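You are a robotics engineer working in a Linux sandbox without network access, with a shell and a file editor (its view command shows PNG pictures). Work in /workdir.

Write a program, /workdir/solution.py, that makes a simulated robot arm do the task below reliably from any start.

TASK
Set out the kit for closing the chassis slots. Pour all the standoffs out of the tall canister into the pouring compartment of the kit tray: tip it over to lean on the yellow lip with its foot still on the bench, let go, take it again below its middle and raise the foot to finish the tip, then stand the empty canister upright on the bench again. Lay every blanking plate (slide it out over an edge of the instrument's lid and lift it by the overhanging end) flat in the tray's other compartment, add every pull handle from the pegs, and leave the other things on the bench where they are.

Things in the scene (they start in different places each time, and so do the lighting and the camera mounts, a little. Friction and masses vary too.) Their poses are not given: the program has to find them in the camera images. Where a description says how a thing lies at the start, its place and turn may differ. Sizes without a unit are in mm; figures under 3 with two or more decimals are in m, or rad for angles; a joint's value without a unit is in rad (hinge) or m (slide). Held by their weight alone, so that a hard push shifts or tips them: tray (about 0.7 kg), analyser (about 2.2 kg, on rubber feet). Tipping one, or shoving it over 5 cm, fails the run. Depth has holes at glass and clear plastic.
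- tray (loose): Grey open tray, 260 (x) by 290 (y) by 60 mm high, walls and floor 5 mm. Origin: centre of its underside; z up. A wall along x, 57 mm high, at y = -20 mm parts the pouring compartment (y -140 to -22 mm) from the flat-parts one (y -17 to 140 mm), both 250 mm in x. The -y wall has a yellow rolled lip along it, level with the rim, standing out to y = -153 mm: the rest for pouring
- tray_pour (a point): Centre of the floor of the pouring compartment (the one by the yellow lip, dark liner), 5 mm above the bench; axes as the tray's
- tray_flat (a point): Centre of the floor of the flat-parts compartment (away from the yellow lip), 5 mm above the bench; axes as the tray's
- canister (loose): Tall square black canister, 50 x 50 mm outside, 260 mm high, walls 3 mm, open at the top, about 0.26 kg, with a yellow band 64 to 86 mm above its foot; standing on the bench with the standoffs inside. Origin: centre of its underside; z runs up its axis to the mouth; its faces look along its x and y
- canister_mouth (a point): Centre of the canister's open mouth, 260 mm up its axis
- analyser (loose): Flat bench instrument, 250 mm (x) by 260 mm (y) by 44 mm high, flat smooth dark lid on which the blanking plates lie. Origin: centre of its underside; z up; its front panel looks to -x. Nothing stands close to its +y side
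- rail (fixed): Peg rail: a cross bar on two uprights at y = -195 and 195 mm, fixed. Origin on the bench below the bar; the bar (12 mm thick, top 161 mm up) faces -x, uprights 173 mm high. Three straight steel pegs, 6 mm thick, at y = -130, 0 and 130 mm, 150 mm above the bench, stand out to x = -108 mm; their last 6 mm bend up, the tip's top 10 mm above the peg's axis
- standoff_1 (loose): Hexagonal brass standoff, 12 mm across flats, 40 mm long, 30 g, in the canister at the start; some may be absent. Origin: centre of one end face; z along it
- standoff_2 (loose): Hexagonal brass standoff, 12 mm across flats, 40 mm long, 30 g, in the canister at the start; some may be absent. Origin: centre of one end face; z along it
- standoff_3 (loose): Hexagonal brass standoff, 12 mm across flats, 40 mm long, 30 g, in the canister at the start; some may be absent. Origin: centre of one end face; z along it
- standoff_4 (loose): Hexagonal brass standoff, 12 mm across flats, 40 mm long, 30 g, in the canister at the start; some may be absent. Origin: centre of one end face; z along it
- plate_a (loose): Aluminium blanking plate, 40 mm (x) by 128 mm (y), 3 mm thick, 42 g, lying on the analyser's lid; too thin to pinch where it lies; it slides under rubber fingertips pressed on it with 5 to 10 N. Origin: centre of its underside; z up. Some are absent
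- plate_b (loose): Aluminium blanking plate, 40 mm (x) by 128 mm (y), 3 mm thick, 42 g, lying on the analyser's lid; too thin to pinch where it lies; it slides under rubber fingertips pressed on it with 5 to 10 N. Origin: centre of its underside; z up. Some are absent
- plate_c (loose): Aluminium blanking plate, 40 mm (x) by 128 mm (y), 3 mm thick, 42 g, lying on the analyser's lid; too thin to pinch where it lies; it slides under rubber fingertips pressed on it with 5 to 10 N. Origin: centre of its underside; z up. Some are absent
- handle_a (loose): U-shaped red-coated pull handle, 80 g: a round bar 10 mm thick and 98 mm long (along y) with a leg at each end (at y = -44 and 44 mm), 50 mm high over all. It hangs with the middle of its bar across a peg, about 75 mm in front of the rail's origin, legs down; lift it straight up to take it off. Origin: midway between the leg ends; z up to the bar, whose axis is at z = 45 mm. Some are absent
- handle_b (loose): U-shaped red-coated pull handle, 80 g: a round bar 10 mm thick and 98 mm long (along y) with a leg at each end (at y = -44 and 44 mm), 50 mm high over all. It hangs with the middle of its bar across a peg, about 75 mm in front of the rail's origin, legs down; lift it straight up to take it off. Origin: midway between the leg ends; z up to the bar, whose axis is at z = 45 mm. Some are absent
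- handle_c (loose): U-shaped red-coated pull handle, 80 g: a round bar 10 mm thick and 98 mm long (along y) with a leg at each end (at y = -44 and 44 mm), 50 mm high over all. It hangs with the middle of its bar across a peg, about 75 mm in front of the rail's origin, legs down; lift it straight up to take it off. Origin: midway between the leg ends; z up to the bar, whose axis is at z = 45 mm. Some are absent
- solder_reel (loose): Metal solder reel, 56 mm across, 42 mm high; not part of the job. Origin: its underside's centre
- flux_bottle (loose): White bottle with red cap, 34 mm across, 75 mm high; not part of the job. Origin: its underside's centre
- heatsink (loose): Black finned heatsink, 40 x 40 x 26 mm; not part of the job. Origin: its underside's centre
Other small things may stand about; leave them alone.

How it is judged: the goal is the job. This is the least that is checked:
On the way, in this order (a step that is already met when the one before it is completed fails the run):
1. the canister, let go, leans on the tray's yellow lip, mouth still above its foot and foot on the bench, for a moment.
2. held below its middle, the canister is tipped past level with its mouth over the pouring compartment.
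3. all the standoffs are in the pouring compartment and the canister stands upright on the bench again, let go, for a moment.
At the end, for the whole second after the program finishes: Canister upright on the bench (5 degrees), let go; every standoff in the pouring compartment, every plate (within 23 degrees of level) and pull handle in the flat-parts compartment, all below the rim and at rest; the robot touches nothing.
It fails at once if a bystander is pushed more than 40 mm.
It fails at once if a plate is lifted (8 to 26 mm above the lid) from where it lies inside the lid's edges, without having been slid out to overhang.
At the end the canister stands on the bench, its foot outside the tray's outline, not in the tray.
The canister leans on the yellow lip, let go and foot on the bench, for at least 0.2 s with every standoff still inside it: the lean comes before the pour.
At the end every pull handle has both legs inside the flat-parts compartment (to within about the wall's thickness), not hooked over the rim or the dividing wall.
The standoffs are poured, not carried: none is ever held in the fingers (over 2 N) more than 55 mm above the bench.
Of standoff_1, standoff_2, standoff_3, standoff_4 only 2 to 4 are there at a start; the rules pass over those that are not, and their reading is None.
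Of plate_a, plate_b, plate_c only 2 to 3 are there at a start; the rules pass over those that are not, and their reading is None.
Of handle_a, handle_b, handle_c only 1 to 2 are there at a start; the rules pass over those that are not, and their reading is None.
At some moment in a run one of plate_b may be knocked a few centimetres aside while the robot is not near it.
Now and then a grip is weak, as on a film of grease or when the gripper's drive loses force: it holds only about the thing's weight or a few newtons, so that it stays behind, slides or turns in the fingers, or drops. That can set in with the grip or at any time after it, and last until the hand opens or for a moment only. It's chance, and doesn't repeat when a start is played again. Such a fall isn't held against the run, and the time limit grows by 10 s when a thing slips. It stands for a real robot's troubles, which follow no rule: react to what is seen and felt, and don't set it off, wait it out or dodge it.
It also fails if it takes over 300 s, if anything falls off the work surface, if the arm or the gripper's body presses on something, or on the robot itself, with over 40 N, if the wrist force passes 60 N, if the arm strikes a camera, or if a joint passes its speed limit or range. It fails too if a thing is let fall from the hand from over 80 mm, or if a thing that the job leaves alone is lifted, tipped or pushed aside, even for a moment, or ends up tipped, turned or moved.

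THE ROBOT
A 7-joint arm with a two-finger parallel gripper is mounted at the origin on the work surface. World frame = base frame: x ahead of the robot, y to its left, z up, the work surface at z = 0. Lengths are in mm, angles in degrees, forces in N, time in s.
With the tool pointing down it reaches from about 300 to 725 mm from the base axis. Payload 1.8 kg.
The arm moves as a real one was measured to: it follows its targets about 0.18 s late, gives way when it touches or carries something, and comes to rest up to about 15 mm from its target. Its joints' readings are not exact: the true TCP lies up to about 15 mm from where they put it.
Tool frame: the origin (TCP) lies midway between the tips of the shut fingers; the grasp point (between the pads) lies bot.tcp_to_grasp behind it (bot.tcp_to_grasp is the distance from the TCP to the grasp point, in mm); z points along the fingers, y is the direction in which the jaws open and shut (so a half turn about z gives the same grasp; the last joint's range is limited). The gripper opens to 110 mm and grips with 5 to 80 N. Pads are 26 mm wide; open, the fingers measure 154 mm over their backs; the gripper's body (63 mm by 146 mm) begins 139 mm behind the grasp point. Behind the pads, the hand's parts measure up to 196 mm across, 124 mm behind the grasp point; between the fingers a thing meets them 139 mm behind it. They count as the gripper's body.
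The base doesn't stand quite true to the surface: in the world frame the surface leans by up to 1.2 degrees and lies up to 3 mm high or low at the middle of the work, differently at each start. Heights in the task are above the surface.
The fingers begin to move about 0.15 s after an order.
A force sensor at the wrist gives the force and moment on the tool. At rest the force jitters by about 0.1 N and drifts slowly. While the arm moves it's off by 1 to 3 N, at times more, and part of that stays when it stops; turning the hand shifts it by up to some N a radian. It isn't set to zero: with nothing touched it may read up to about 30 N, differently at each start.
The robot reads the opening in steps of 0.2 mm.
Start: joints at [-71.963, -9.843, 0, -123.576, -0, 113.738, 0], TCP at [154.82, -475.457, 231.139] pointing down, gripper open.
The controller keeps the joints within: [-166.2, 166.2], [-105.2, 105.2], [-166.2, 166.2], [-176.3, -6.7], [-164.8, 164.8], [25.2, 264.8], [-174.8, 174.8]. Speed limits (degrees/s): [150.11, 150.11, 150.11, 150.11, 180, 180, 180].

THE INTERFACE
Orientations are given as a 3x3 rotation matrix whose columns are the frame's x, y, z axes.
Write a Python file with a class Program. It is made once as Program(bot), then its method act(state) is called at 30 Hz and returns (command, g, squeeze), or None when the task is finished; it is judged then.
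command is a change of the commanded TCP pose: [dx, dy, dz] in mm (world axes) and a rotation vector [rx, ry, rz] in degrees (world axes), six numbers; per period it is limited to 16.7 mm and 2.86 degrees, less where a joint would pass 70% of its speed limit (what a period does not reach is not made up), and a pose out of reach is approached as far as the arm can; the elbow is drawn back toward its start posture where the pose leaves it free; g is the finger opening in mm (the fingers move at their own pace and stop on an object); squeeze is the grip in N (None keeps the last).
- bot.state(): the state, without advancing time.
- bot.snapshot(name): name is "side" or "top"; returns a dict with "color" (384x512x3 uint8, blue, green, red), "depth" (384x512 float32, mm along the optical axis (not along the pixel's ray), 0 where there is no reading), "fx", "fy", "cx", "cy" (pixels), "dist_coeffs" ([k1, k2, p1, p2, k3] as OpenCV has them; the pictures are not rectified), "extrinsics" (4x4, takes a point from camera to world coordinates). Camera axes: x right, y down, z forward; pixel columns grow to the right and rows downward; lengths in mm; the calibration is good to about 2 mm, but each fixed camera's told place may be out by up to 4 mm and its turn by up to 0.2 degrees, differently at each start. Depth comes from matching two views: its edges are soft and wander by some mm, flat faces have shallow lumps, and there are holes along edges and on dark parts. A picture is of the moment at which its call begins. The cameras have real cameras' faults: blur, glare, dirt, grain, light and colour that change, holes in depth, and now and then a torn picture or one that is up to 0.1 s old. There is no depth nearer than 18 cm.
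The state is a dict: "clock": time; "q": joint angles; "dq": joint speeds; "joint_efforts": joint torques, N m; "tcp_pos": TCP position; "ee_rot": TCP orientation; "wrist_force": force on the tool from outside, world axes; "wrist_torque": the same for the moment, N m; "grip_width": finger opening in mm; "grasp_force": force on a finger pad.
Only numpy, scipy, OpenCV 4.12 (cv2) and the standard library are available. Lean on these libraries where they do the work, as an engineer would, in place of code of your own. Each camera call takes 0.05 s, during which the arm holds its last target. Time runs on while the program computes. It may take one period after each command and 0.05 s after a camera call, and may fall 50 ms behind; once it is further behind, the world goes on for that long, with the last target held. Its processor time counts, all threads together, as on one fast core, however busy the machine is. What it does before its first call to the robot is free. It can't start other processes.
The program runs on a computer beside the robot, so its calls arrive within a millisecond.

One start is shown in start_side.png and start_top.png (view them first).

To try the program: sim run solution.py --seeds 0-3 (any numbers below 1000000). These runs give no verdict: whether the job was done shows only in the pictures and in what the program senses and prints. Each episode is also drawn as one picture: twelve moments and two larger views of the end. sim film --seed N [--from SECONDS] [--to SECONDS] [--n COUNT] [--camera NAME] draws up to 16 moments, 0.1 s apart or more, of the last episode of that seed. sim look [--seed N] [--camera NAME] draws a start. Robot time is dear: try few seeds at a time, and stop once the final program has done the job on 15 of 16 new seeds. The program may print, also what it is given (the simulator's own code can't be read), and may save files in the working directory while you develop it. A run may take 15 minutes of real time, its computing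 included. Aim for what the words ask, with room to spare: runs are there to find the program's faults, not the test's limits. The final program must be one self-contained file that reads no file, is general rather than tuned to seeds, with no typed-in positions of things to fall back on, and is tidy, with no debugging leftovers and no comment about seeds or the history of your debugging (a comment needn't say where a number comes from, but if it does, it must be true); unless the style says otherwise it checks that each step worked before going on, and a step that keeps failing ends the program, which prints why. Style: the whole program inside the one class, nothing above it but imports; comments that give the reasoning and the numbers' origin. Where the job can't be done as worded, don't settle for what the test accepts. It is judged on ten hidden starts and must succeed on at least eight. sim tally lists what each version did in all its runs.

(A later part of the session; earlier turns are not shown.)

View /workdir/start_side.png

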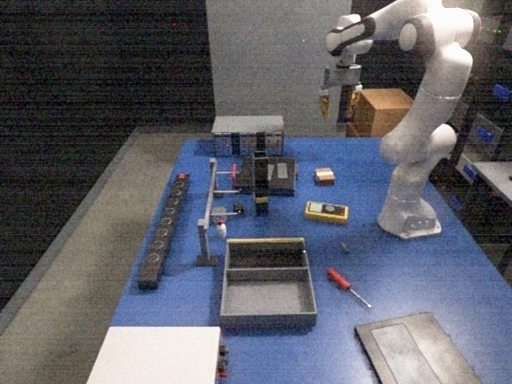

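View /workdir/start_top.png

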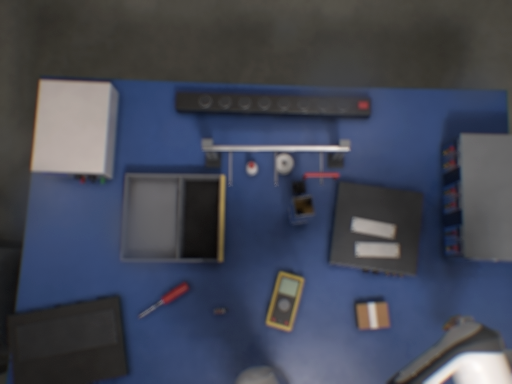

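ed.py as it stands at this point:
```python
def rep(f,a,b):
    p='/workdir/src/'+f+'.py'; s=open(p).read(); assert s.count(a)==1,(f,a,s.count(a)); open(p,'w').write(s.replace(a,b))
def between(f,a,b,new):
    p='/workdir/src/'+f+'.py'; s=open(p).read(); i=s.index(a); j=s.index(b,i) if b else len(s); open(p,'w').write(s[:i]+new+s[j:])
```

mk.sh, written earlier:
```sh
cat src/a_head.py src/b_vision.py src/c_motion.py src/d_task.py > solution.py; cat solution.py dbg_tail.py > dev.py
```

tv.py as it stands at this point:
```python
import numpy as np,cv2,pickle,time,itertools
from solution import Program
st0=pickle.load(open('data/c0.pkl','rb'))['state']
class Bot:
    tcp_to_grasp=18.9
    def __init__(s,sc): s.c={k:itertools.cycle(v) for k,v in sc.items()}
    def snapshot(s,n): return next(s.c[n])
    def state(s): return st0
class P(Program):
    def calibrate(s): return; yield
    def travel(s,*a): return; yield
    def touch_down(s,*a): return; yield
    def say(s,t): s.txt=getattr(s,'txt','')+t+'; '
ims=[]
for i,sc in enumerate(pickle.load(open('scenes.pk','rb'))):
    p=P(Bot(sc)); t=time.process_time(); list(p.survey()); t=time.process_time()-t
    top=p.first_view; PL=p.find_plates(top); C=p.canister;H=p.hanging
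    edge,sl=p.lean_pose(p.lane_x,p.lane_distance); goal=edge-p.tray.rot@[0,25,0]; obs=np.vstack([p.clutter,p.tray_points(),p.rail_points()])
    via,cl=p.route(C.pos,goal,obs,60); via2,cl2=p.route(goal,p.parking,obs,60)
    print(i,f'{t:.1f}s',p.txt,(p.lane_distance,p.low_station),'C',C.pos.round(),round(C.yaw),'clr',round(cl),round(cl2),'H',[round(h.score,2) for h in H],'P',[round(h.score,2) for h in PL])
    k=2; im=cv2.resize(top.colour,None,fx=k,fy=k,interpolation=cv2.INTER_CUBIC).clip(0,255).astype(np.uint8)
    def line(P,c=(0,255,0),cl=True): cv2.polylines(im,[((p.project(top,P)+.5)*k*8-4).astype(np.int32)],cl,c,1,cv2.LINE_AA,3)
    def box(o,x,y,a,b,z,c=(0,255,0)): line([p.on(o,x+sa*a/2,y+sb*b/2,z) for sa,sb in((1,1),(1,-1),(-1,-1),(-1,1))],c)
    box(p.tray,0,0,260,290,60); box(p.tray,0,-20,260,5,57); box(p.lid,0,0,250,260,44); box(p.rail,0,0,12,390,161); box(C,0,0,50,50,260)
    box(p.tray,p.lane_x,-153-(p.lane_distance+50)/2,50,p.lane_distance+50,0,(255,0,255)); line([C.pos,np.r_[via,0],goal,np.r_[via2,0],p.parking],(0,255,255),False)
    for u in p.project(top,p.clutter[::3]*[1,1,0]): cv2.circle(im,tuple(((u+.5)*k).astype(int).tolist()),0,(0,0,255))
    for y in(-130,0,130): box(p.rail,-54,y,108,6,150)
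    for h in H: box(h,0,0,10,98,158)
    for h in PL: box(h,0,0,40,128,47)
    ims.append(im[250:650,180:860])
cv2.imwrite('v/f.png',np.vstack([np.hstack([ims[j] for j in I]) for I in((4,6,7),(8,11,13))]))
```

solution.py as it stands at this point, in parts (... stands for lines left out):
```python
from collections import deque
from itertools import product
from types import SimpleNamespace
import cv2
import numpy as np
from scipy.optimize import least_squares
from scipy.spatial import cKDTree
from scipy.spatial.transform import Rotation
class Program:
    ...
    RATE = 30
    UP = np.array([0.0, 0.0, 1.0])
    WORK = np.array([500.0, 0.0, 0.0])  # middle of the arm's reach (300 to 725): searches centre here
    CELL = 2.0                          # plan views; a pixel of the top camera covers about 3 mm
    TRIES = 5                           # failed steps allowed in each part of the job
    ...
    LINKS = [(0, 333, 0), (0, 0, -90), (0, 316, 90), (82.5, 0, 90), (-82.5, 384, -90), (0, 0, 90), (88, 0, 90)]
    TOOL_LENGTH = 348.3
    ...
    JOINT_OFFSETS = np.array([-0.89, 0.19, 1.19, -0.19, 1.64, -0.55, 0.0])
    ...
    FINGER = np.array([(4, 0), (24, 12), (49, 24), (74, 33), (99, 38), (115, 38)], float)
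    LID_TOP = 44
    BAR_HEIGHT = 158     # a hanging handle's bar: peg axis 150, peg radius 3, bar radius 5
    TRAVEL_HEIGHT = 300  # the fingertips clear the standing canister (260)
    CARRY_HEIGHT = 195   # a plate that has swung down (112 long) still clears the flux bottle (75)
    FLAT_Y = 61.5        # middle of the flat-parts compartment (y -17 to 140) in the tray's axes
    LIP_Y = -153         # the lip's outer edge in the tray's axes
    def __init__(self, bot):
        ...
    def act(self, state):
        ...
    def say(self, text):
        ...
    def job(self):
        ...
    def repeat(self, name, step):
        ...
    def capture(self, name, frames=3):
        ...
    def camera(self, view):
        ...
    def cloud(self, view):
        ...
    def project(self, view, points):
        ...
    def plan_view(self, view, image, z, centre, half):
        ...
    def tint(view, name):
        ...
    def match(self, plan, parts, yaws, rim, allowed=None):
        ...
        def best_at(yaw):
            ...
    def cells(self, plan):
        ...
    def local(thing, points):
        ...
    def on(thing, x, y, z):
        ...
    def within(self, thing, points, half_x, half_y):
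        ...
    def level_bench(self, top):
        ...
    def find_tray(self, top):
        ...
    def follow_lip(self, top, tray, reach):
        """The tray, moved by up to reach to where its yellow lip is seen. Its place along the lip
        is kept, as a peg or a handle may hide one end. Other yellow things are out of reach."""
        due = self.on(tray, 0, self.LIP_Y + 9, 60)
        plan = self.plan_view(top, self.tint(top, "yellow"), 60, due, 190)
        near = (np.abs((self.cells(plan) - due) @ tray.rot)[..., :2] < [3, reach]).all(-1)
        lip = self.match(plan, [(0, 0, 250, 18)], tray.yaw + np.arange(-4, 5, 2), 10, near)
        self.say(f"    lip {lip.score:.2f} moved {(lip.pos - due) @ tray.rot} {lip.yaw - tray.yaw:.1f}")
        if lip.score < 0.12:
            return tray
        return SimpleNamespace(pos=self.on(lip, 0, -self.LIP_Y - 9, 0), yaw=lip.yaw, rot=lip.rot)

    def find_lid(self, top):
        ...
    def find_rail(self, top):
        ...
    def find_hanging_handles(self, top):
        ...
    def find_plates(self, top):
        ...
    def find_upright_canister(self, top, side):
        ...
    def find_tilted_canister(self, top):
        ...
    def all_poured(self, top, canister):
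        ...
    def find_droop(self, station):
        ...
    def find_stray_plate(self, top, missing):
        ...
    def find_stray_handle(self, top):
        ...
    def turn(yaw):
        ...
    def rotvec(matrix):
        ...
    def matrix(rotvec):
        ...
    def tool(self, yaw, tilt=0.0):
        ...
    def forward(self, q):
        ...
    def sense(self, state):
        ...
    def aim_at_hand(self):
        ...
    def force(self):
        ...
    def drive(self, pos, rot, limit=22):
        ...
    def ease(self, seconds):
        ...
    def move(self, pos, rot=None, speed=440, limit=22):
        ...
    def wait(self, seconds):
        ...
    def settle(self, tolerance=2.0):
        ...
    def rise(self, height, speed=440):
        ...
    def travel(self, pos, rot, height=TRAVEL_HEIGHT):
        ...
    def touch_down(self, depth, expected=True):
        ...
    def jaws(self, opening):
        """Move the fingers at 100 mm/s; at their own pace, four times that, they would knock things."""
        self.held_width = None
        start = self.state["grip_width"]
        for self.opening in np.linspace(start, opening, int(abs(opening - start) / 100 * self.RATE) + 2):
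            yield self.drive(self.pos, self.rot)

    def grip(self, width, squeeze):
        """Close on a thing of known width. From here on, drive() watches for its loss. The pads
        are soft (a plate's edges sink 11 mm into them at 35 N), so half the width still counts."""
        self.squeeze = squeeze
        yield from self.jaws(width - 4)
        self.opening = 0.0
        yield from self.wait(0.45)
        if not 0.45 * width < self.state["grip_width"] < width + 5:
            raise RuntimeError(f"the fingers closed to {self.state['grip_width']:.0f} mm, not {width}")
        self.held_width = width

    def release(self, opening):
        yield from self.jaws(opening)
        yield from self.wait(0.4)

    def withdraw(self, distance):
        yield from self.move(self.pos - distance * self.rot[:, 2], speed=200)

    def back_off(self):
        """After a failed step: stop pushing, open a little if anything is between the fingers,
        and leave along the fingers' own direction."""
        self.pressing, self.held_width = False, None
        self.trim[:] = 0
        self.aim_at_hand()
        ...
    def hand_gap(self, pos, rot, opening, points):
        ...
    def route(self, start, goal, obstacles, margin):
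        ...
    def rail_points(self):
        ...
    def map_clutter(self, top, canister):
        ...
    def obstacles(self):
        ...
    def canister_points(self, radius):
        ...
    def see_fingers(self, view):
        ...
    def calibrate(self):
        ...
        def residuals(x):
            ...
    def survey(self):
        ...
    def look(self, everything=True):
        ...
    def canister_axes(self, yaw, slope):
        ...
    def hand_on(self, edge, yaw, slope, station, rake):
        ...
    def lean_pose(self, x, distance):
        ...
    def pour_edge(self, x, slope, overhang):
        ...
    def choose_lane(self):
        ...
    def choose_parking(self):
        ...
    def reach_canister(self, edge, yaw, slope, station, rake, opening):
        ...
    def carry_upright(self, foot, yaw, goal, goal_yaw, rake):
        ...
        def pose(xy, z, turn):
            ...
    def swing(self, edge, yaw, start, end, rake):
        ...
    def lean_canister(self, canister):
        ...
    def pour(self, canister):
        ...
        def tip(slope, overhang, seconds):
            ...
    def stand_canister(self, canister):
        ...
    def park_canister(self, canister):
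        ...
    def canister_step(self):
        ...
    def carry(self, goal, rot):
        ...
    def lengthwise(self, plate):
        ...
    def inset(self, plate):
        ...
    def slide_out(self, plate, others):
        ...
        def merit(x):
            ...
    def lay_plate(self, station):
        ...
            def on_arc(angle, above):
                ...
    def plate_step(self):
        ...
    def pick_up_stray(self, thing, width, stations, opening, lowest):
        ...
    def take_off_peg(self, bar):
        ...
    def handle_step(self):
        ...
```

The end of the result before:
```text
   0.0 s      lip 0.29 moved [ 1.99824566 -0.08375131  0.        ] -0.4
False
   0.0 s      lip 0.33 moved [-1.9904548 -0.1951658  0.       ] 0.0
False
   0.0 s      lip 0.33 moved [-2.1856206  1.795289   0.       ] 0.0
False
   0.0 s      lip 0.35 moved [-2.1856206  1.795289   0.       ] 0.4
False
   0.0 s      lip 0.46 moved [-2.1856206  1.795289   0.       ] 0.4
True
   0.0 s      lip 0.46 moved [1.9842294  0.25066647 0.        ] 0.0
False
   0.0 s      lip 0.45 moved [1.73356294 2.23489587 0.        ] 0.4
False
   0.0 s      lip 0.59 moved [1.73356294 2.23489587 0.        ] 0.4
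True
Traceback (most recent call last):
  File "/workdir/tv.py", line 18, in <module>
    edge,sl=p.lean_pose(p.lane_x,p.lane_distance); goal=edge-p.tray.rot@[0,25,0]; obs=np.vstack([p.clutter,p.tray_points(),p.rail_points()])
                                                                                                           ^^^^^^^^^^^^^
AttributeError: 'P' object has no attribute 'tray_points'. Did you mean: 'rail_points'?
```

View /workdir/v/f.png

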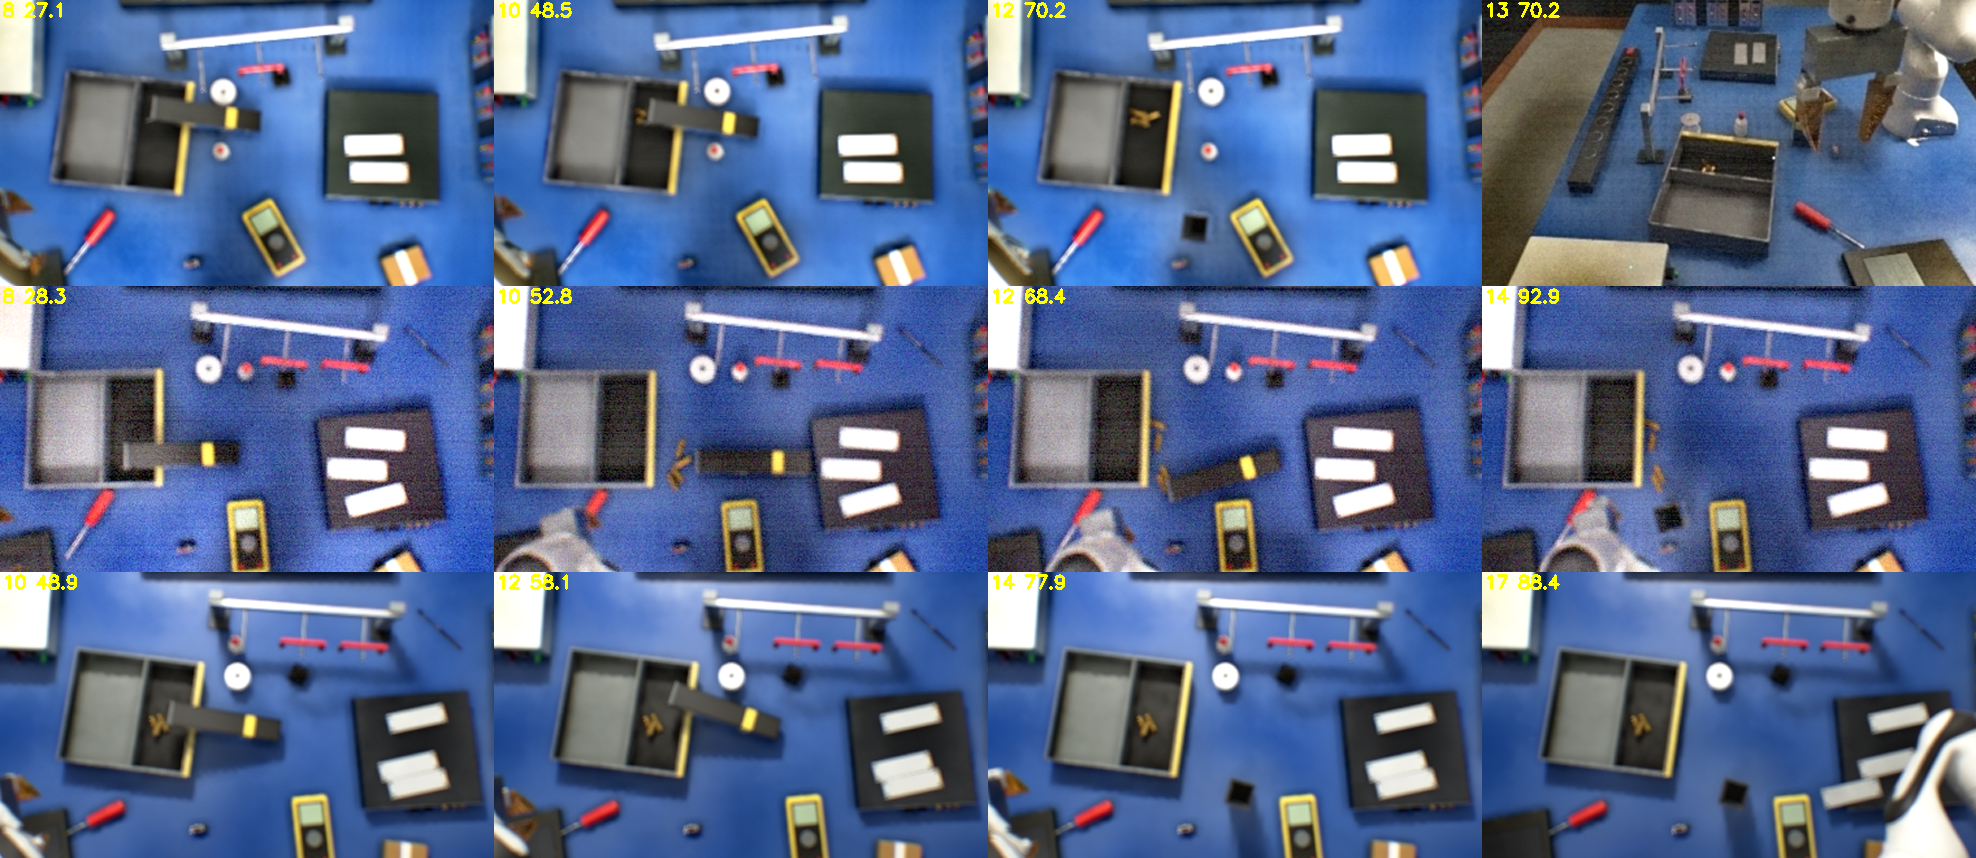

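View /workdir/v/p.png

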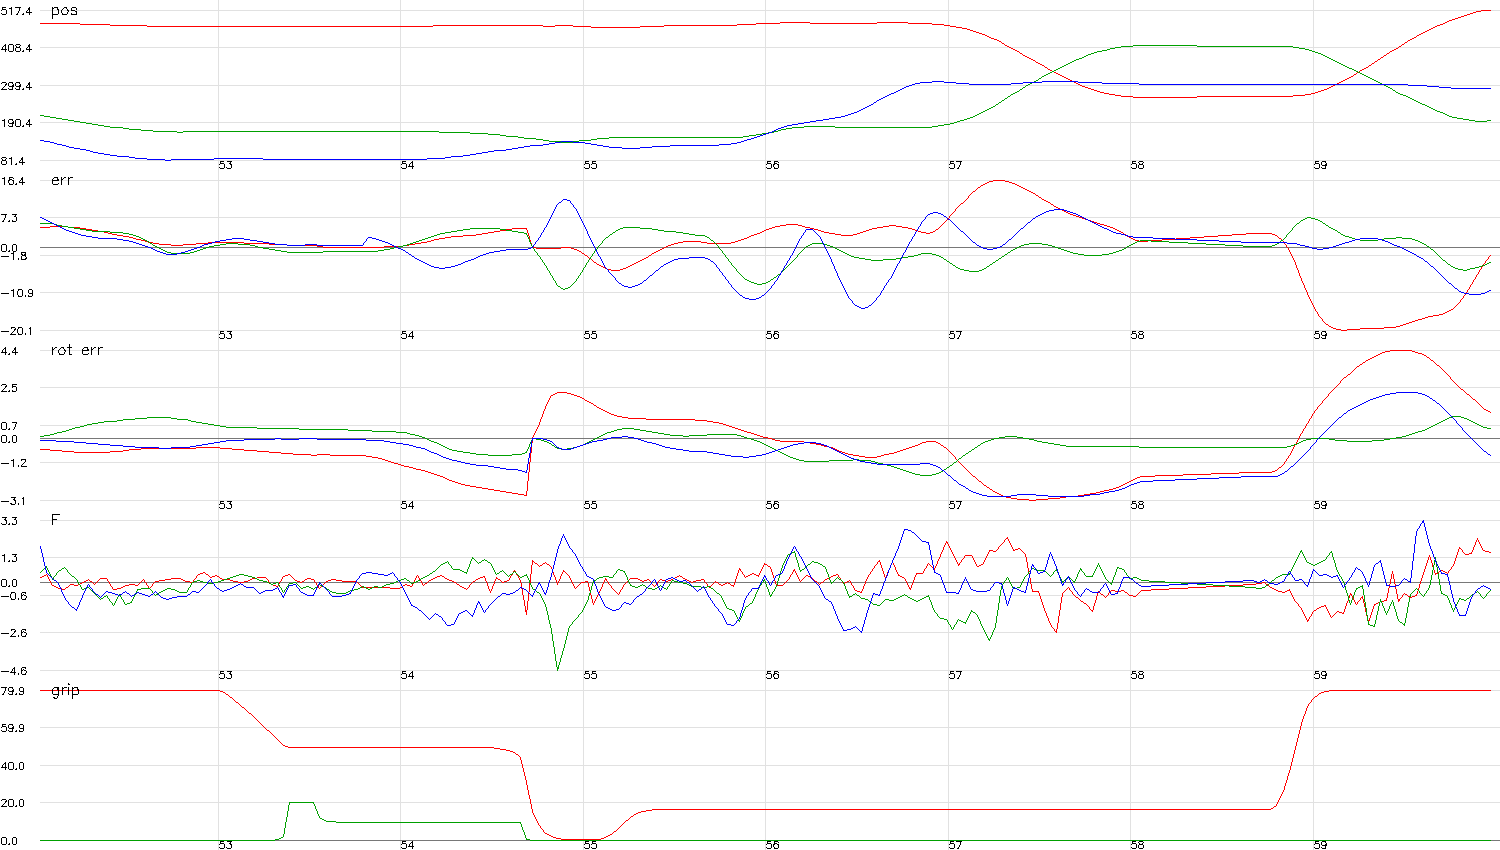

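```bash
cd /workdir; python3 - <<'E'
from ed import *
rep('b_vision',"        return SimpleNamespace(pos=self.on(lip, 0, -self.LIP_Y - 9, 0)","        return SimpleNamespace(pos=self.on(lip, self.local(lip, due)[0], -self.LIP_Y - 9, 0)")
between('c_motion',"    def grip(","    def release",'''    def grip(self, width, squeeze):
        """Close on a thing of known width; from here on, drive() watches for its loss. The pads
        are soft (a plate's edges sank 11 mm into them at 35 N), so half the width still counts.
        A grip whose pads do not feel the force that was ordered is opened and taken again."""
        self.squeeze = squeeze
        for _ in range(3):
            yield from self.jaws(width - 4)
            self.opening = 0.0
            yield from self.wait(0.5)
            if not 0.45 * width < self.state["grip_width"] < width + 5:
                raise RuntimeError(f"the fingers closed to {self.state['grip_width']:.0f} mm, not {width}")
            if self.state["grasp_force"] > 0.75 * squeeze:
                self.held_width = width
                return
            self.say(f"the grip feels weak ({self.state['grasp_force']:.0f} of {squeeze} N); taking it again")
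            yield from self.release(width + 16)
        raise RuntimeError("the grip stays weak")

''')
E
sh mk.sh; sed -i 's/np.vstack(\[p.clutter,p.tray_points(),p.rail_points()\])/p.obstacles()/' tv.py; python3 tv.py | cut -c1-260
```

View /workdir/v/f.png

```text
0 2.8s     walls 0.37;     lip 0.60 moved [-2.32769709  3.81861575  0.        ] -1.6; pouring at 0 mm along the lip with 65 mm of room; found 2 plates and 1 handles;  (165, 75) C [498. -66.   0.] 15 clr 73 70 H [0.64] P [0.72, 0.61]
1 2.9s     walls 0.42;     lip 0.64 moved [-1.73356294  2.23489587  0.        ] 0.0; pouring at 0 mm along the lip with 37 mm of room; found 2 plates and 2 handles;  (165, 75) C [490. -24.   0.] -9 clr 95 72 H [0.7, 0.69] P [0.75, 0.74]
2 2.7s     walls 0.41;     lip 0.52 moved [-1.75687123  2.21661983  0.        ] 0.0; pouring at -30 mm along the lip with 32 mm of room; found 2 plates and 1 handles;  (165, 75) C [496. -34.   0.] -15 clr 71 62 H [0.69] P [0.7, 0.67]
3 2.8s     walls 0.38;     lip 0.39 moved [-2.  0.  0.] 0.0; pouring at 0 mm along the lip with 50 mm of room; found 2 plates and 2 handles;  (165, 75) C [503.  26.   0.] 13 clr 68 81 H [0.63, 0.57] P [0.73, 0.72]
4 2.7s     walls 0.40;     lip 0.59 moved [1.48289647 4.21912527 0.        ] 0.0; pouring at 50 mm along the lip with 4 mm of room; found 2 plates and 1 handles;  (150, 75) C [515. -67.   0.] -21 clr 71 45 H [0.7] P [0.79, 0.8]
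5 2.8s     walls 0.40;     lip 0.37 moved [-0.18821663 -1.99112393  0.        ] -0.8; pouring at 0 mm along the lip with 31 mm of room; found 3 plates and 1 handles;  (165, 75) C [489.  12.   0.] -12 clr 85 61 H [0.32] P [0.73, 0.67, 0.76]
6 2.9s     walls 0.35;     lip 0.38 moved [0. 0. 0.] -0.8; pouring at 0 mm along the lip with 31 mm of room; found 3 plates and 2 handles;  (165, 75) C [509.  69.   0.] 11 clr 101 61 H [0.73, 0.75] P [0.74, 0.75, 0.75]
7 3.0s     walls 0.38;     lip 0.48 moved [-1.8029073  -2.17934056  0.        ] 0.0; pouring at 0 mm along the lip with 44 mm of room; found 3 plates and 2 handles;  (165, 75) C [527. -18.   0.] 24 clr 60 93 H [0.68, 0.75] P [0.75, 0.75, 0.72]
8 3.0s     walls 0.41;     lip 0.44 moved [ 1.99298572 -0.16735569  0.        ] 0.0; pouring at -50 mm along the lip with 30 mm of room; found 3 plates and 2 handles;  (165, 75) C [558.  62.   0.] 21 clr 41 62 H [0.66, 0.76] P [0.83, 0.81, 0.82]
9 2.9s     walls 0.40;     lip 0.61 moved [1.87047242 2.1216345  0.        ] 0.0; pouring at -20 mm along the lip with 35 mm of room; found 2 plates and 2 handles;  (165, 75) C [529.  -1.   0.] 1 clr 68 63 H [0.75, 0.72] P [0.71, 0.71]
10 3.0s     walls 0.39;     lip 0.57 moved [-0.37643325  3.98224786  0.        ] 0.4; pouring at 0 mm along the lip with 74 mm of room; found 3 plates and 2 handles;  (165, 75) C [493. -76.   0.] -34 clr 82 83 H [0.75, 0.7] P [0.76, 0.71, 0.76]
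11 3.1s     walls 0.36;     lip 0.57 moved [-0.12558104  1.99605346  0.        ] -0.4; pouring at 0 mm along the lip with 43 mm of room; found 3 plates and 1 handles;  (165, 75) C [491.  14.   0.] -25 clr 115 65 H [0.71] P [0.75, 0.69, 0.69]
12 2.9s     walls 0.37;     lip 0.47 moved [ 2.21661983 -1.75687123  0.        ] 0.4; pouring at 0 mm along the lip with 54 mm of room; found 2 plates and 2 handles;  (165, 75) C [476. -42.   0.] 22 clr 102 64 H [0.7, 0.61] P [0.8, 0.8]
13 2.5s     walls 0.40;     lip 0.46 moved [1.46083029 9.89272333 0.        ] -0.4; pouring at -10 mm along the lip with 31 mm of room; found 0 plates and 1 handles;  (165, 75) C [525. -36.   0.] -5 clr 76 69 H [0.44] P []
```

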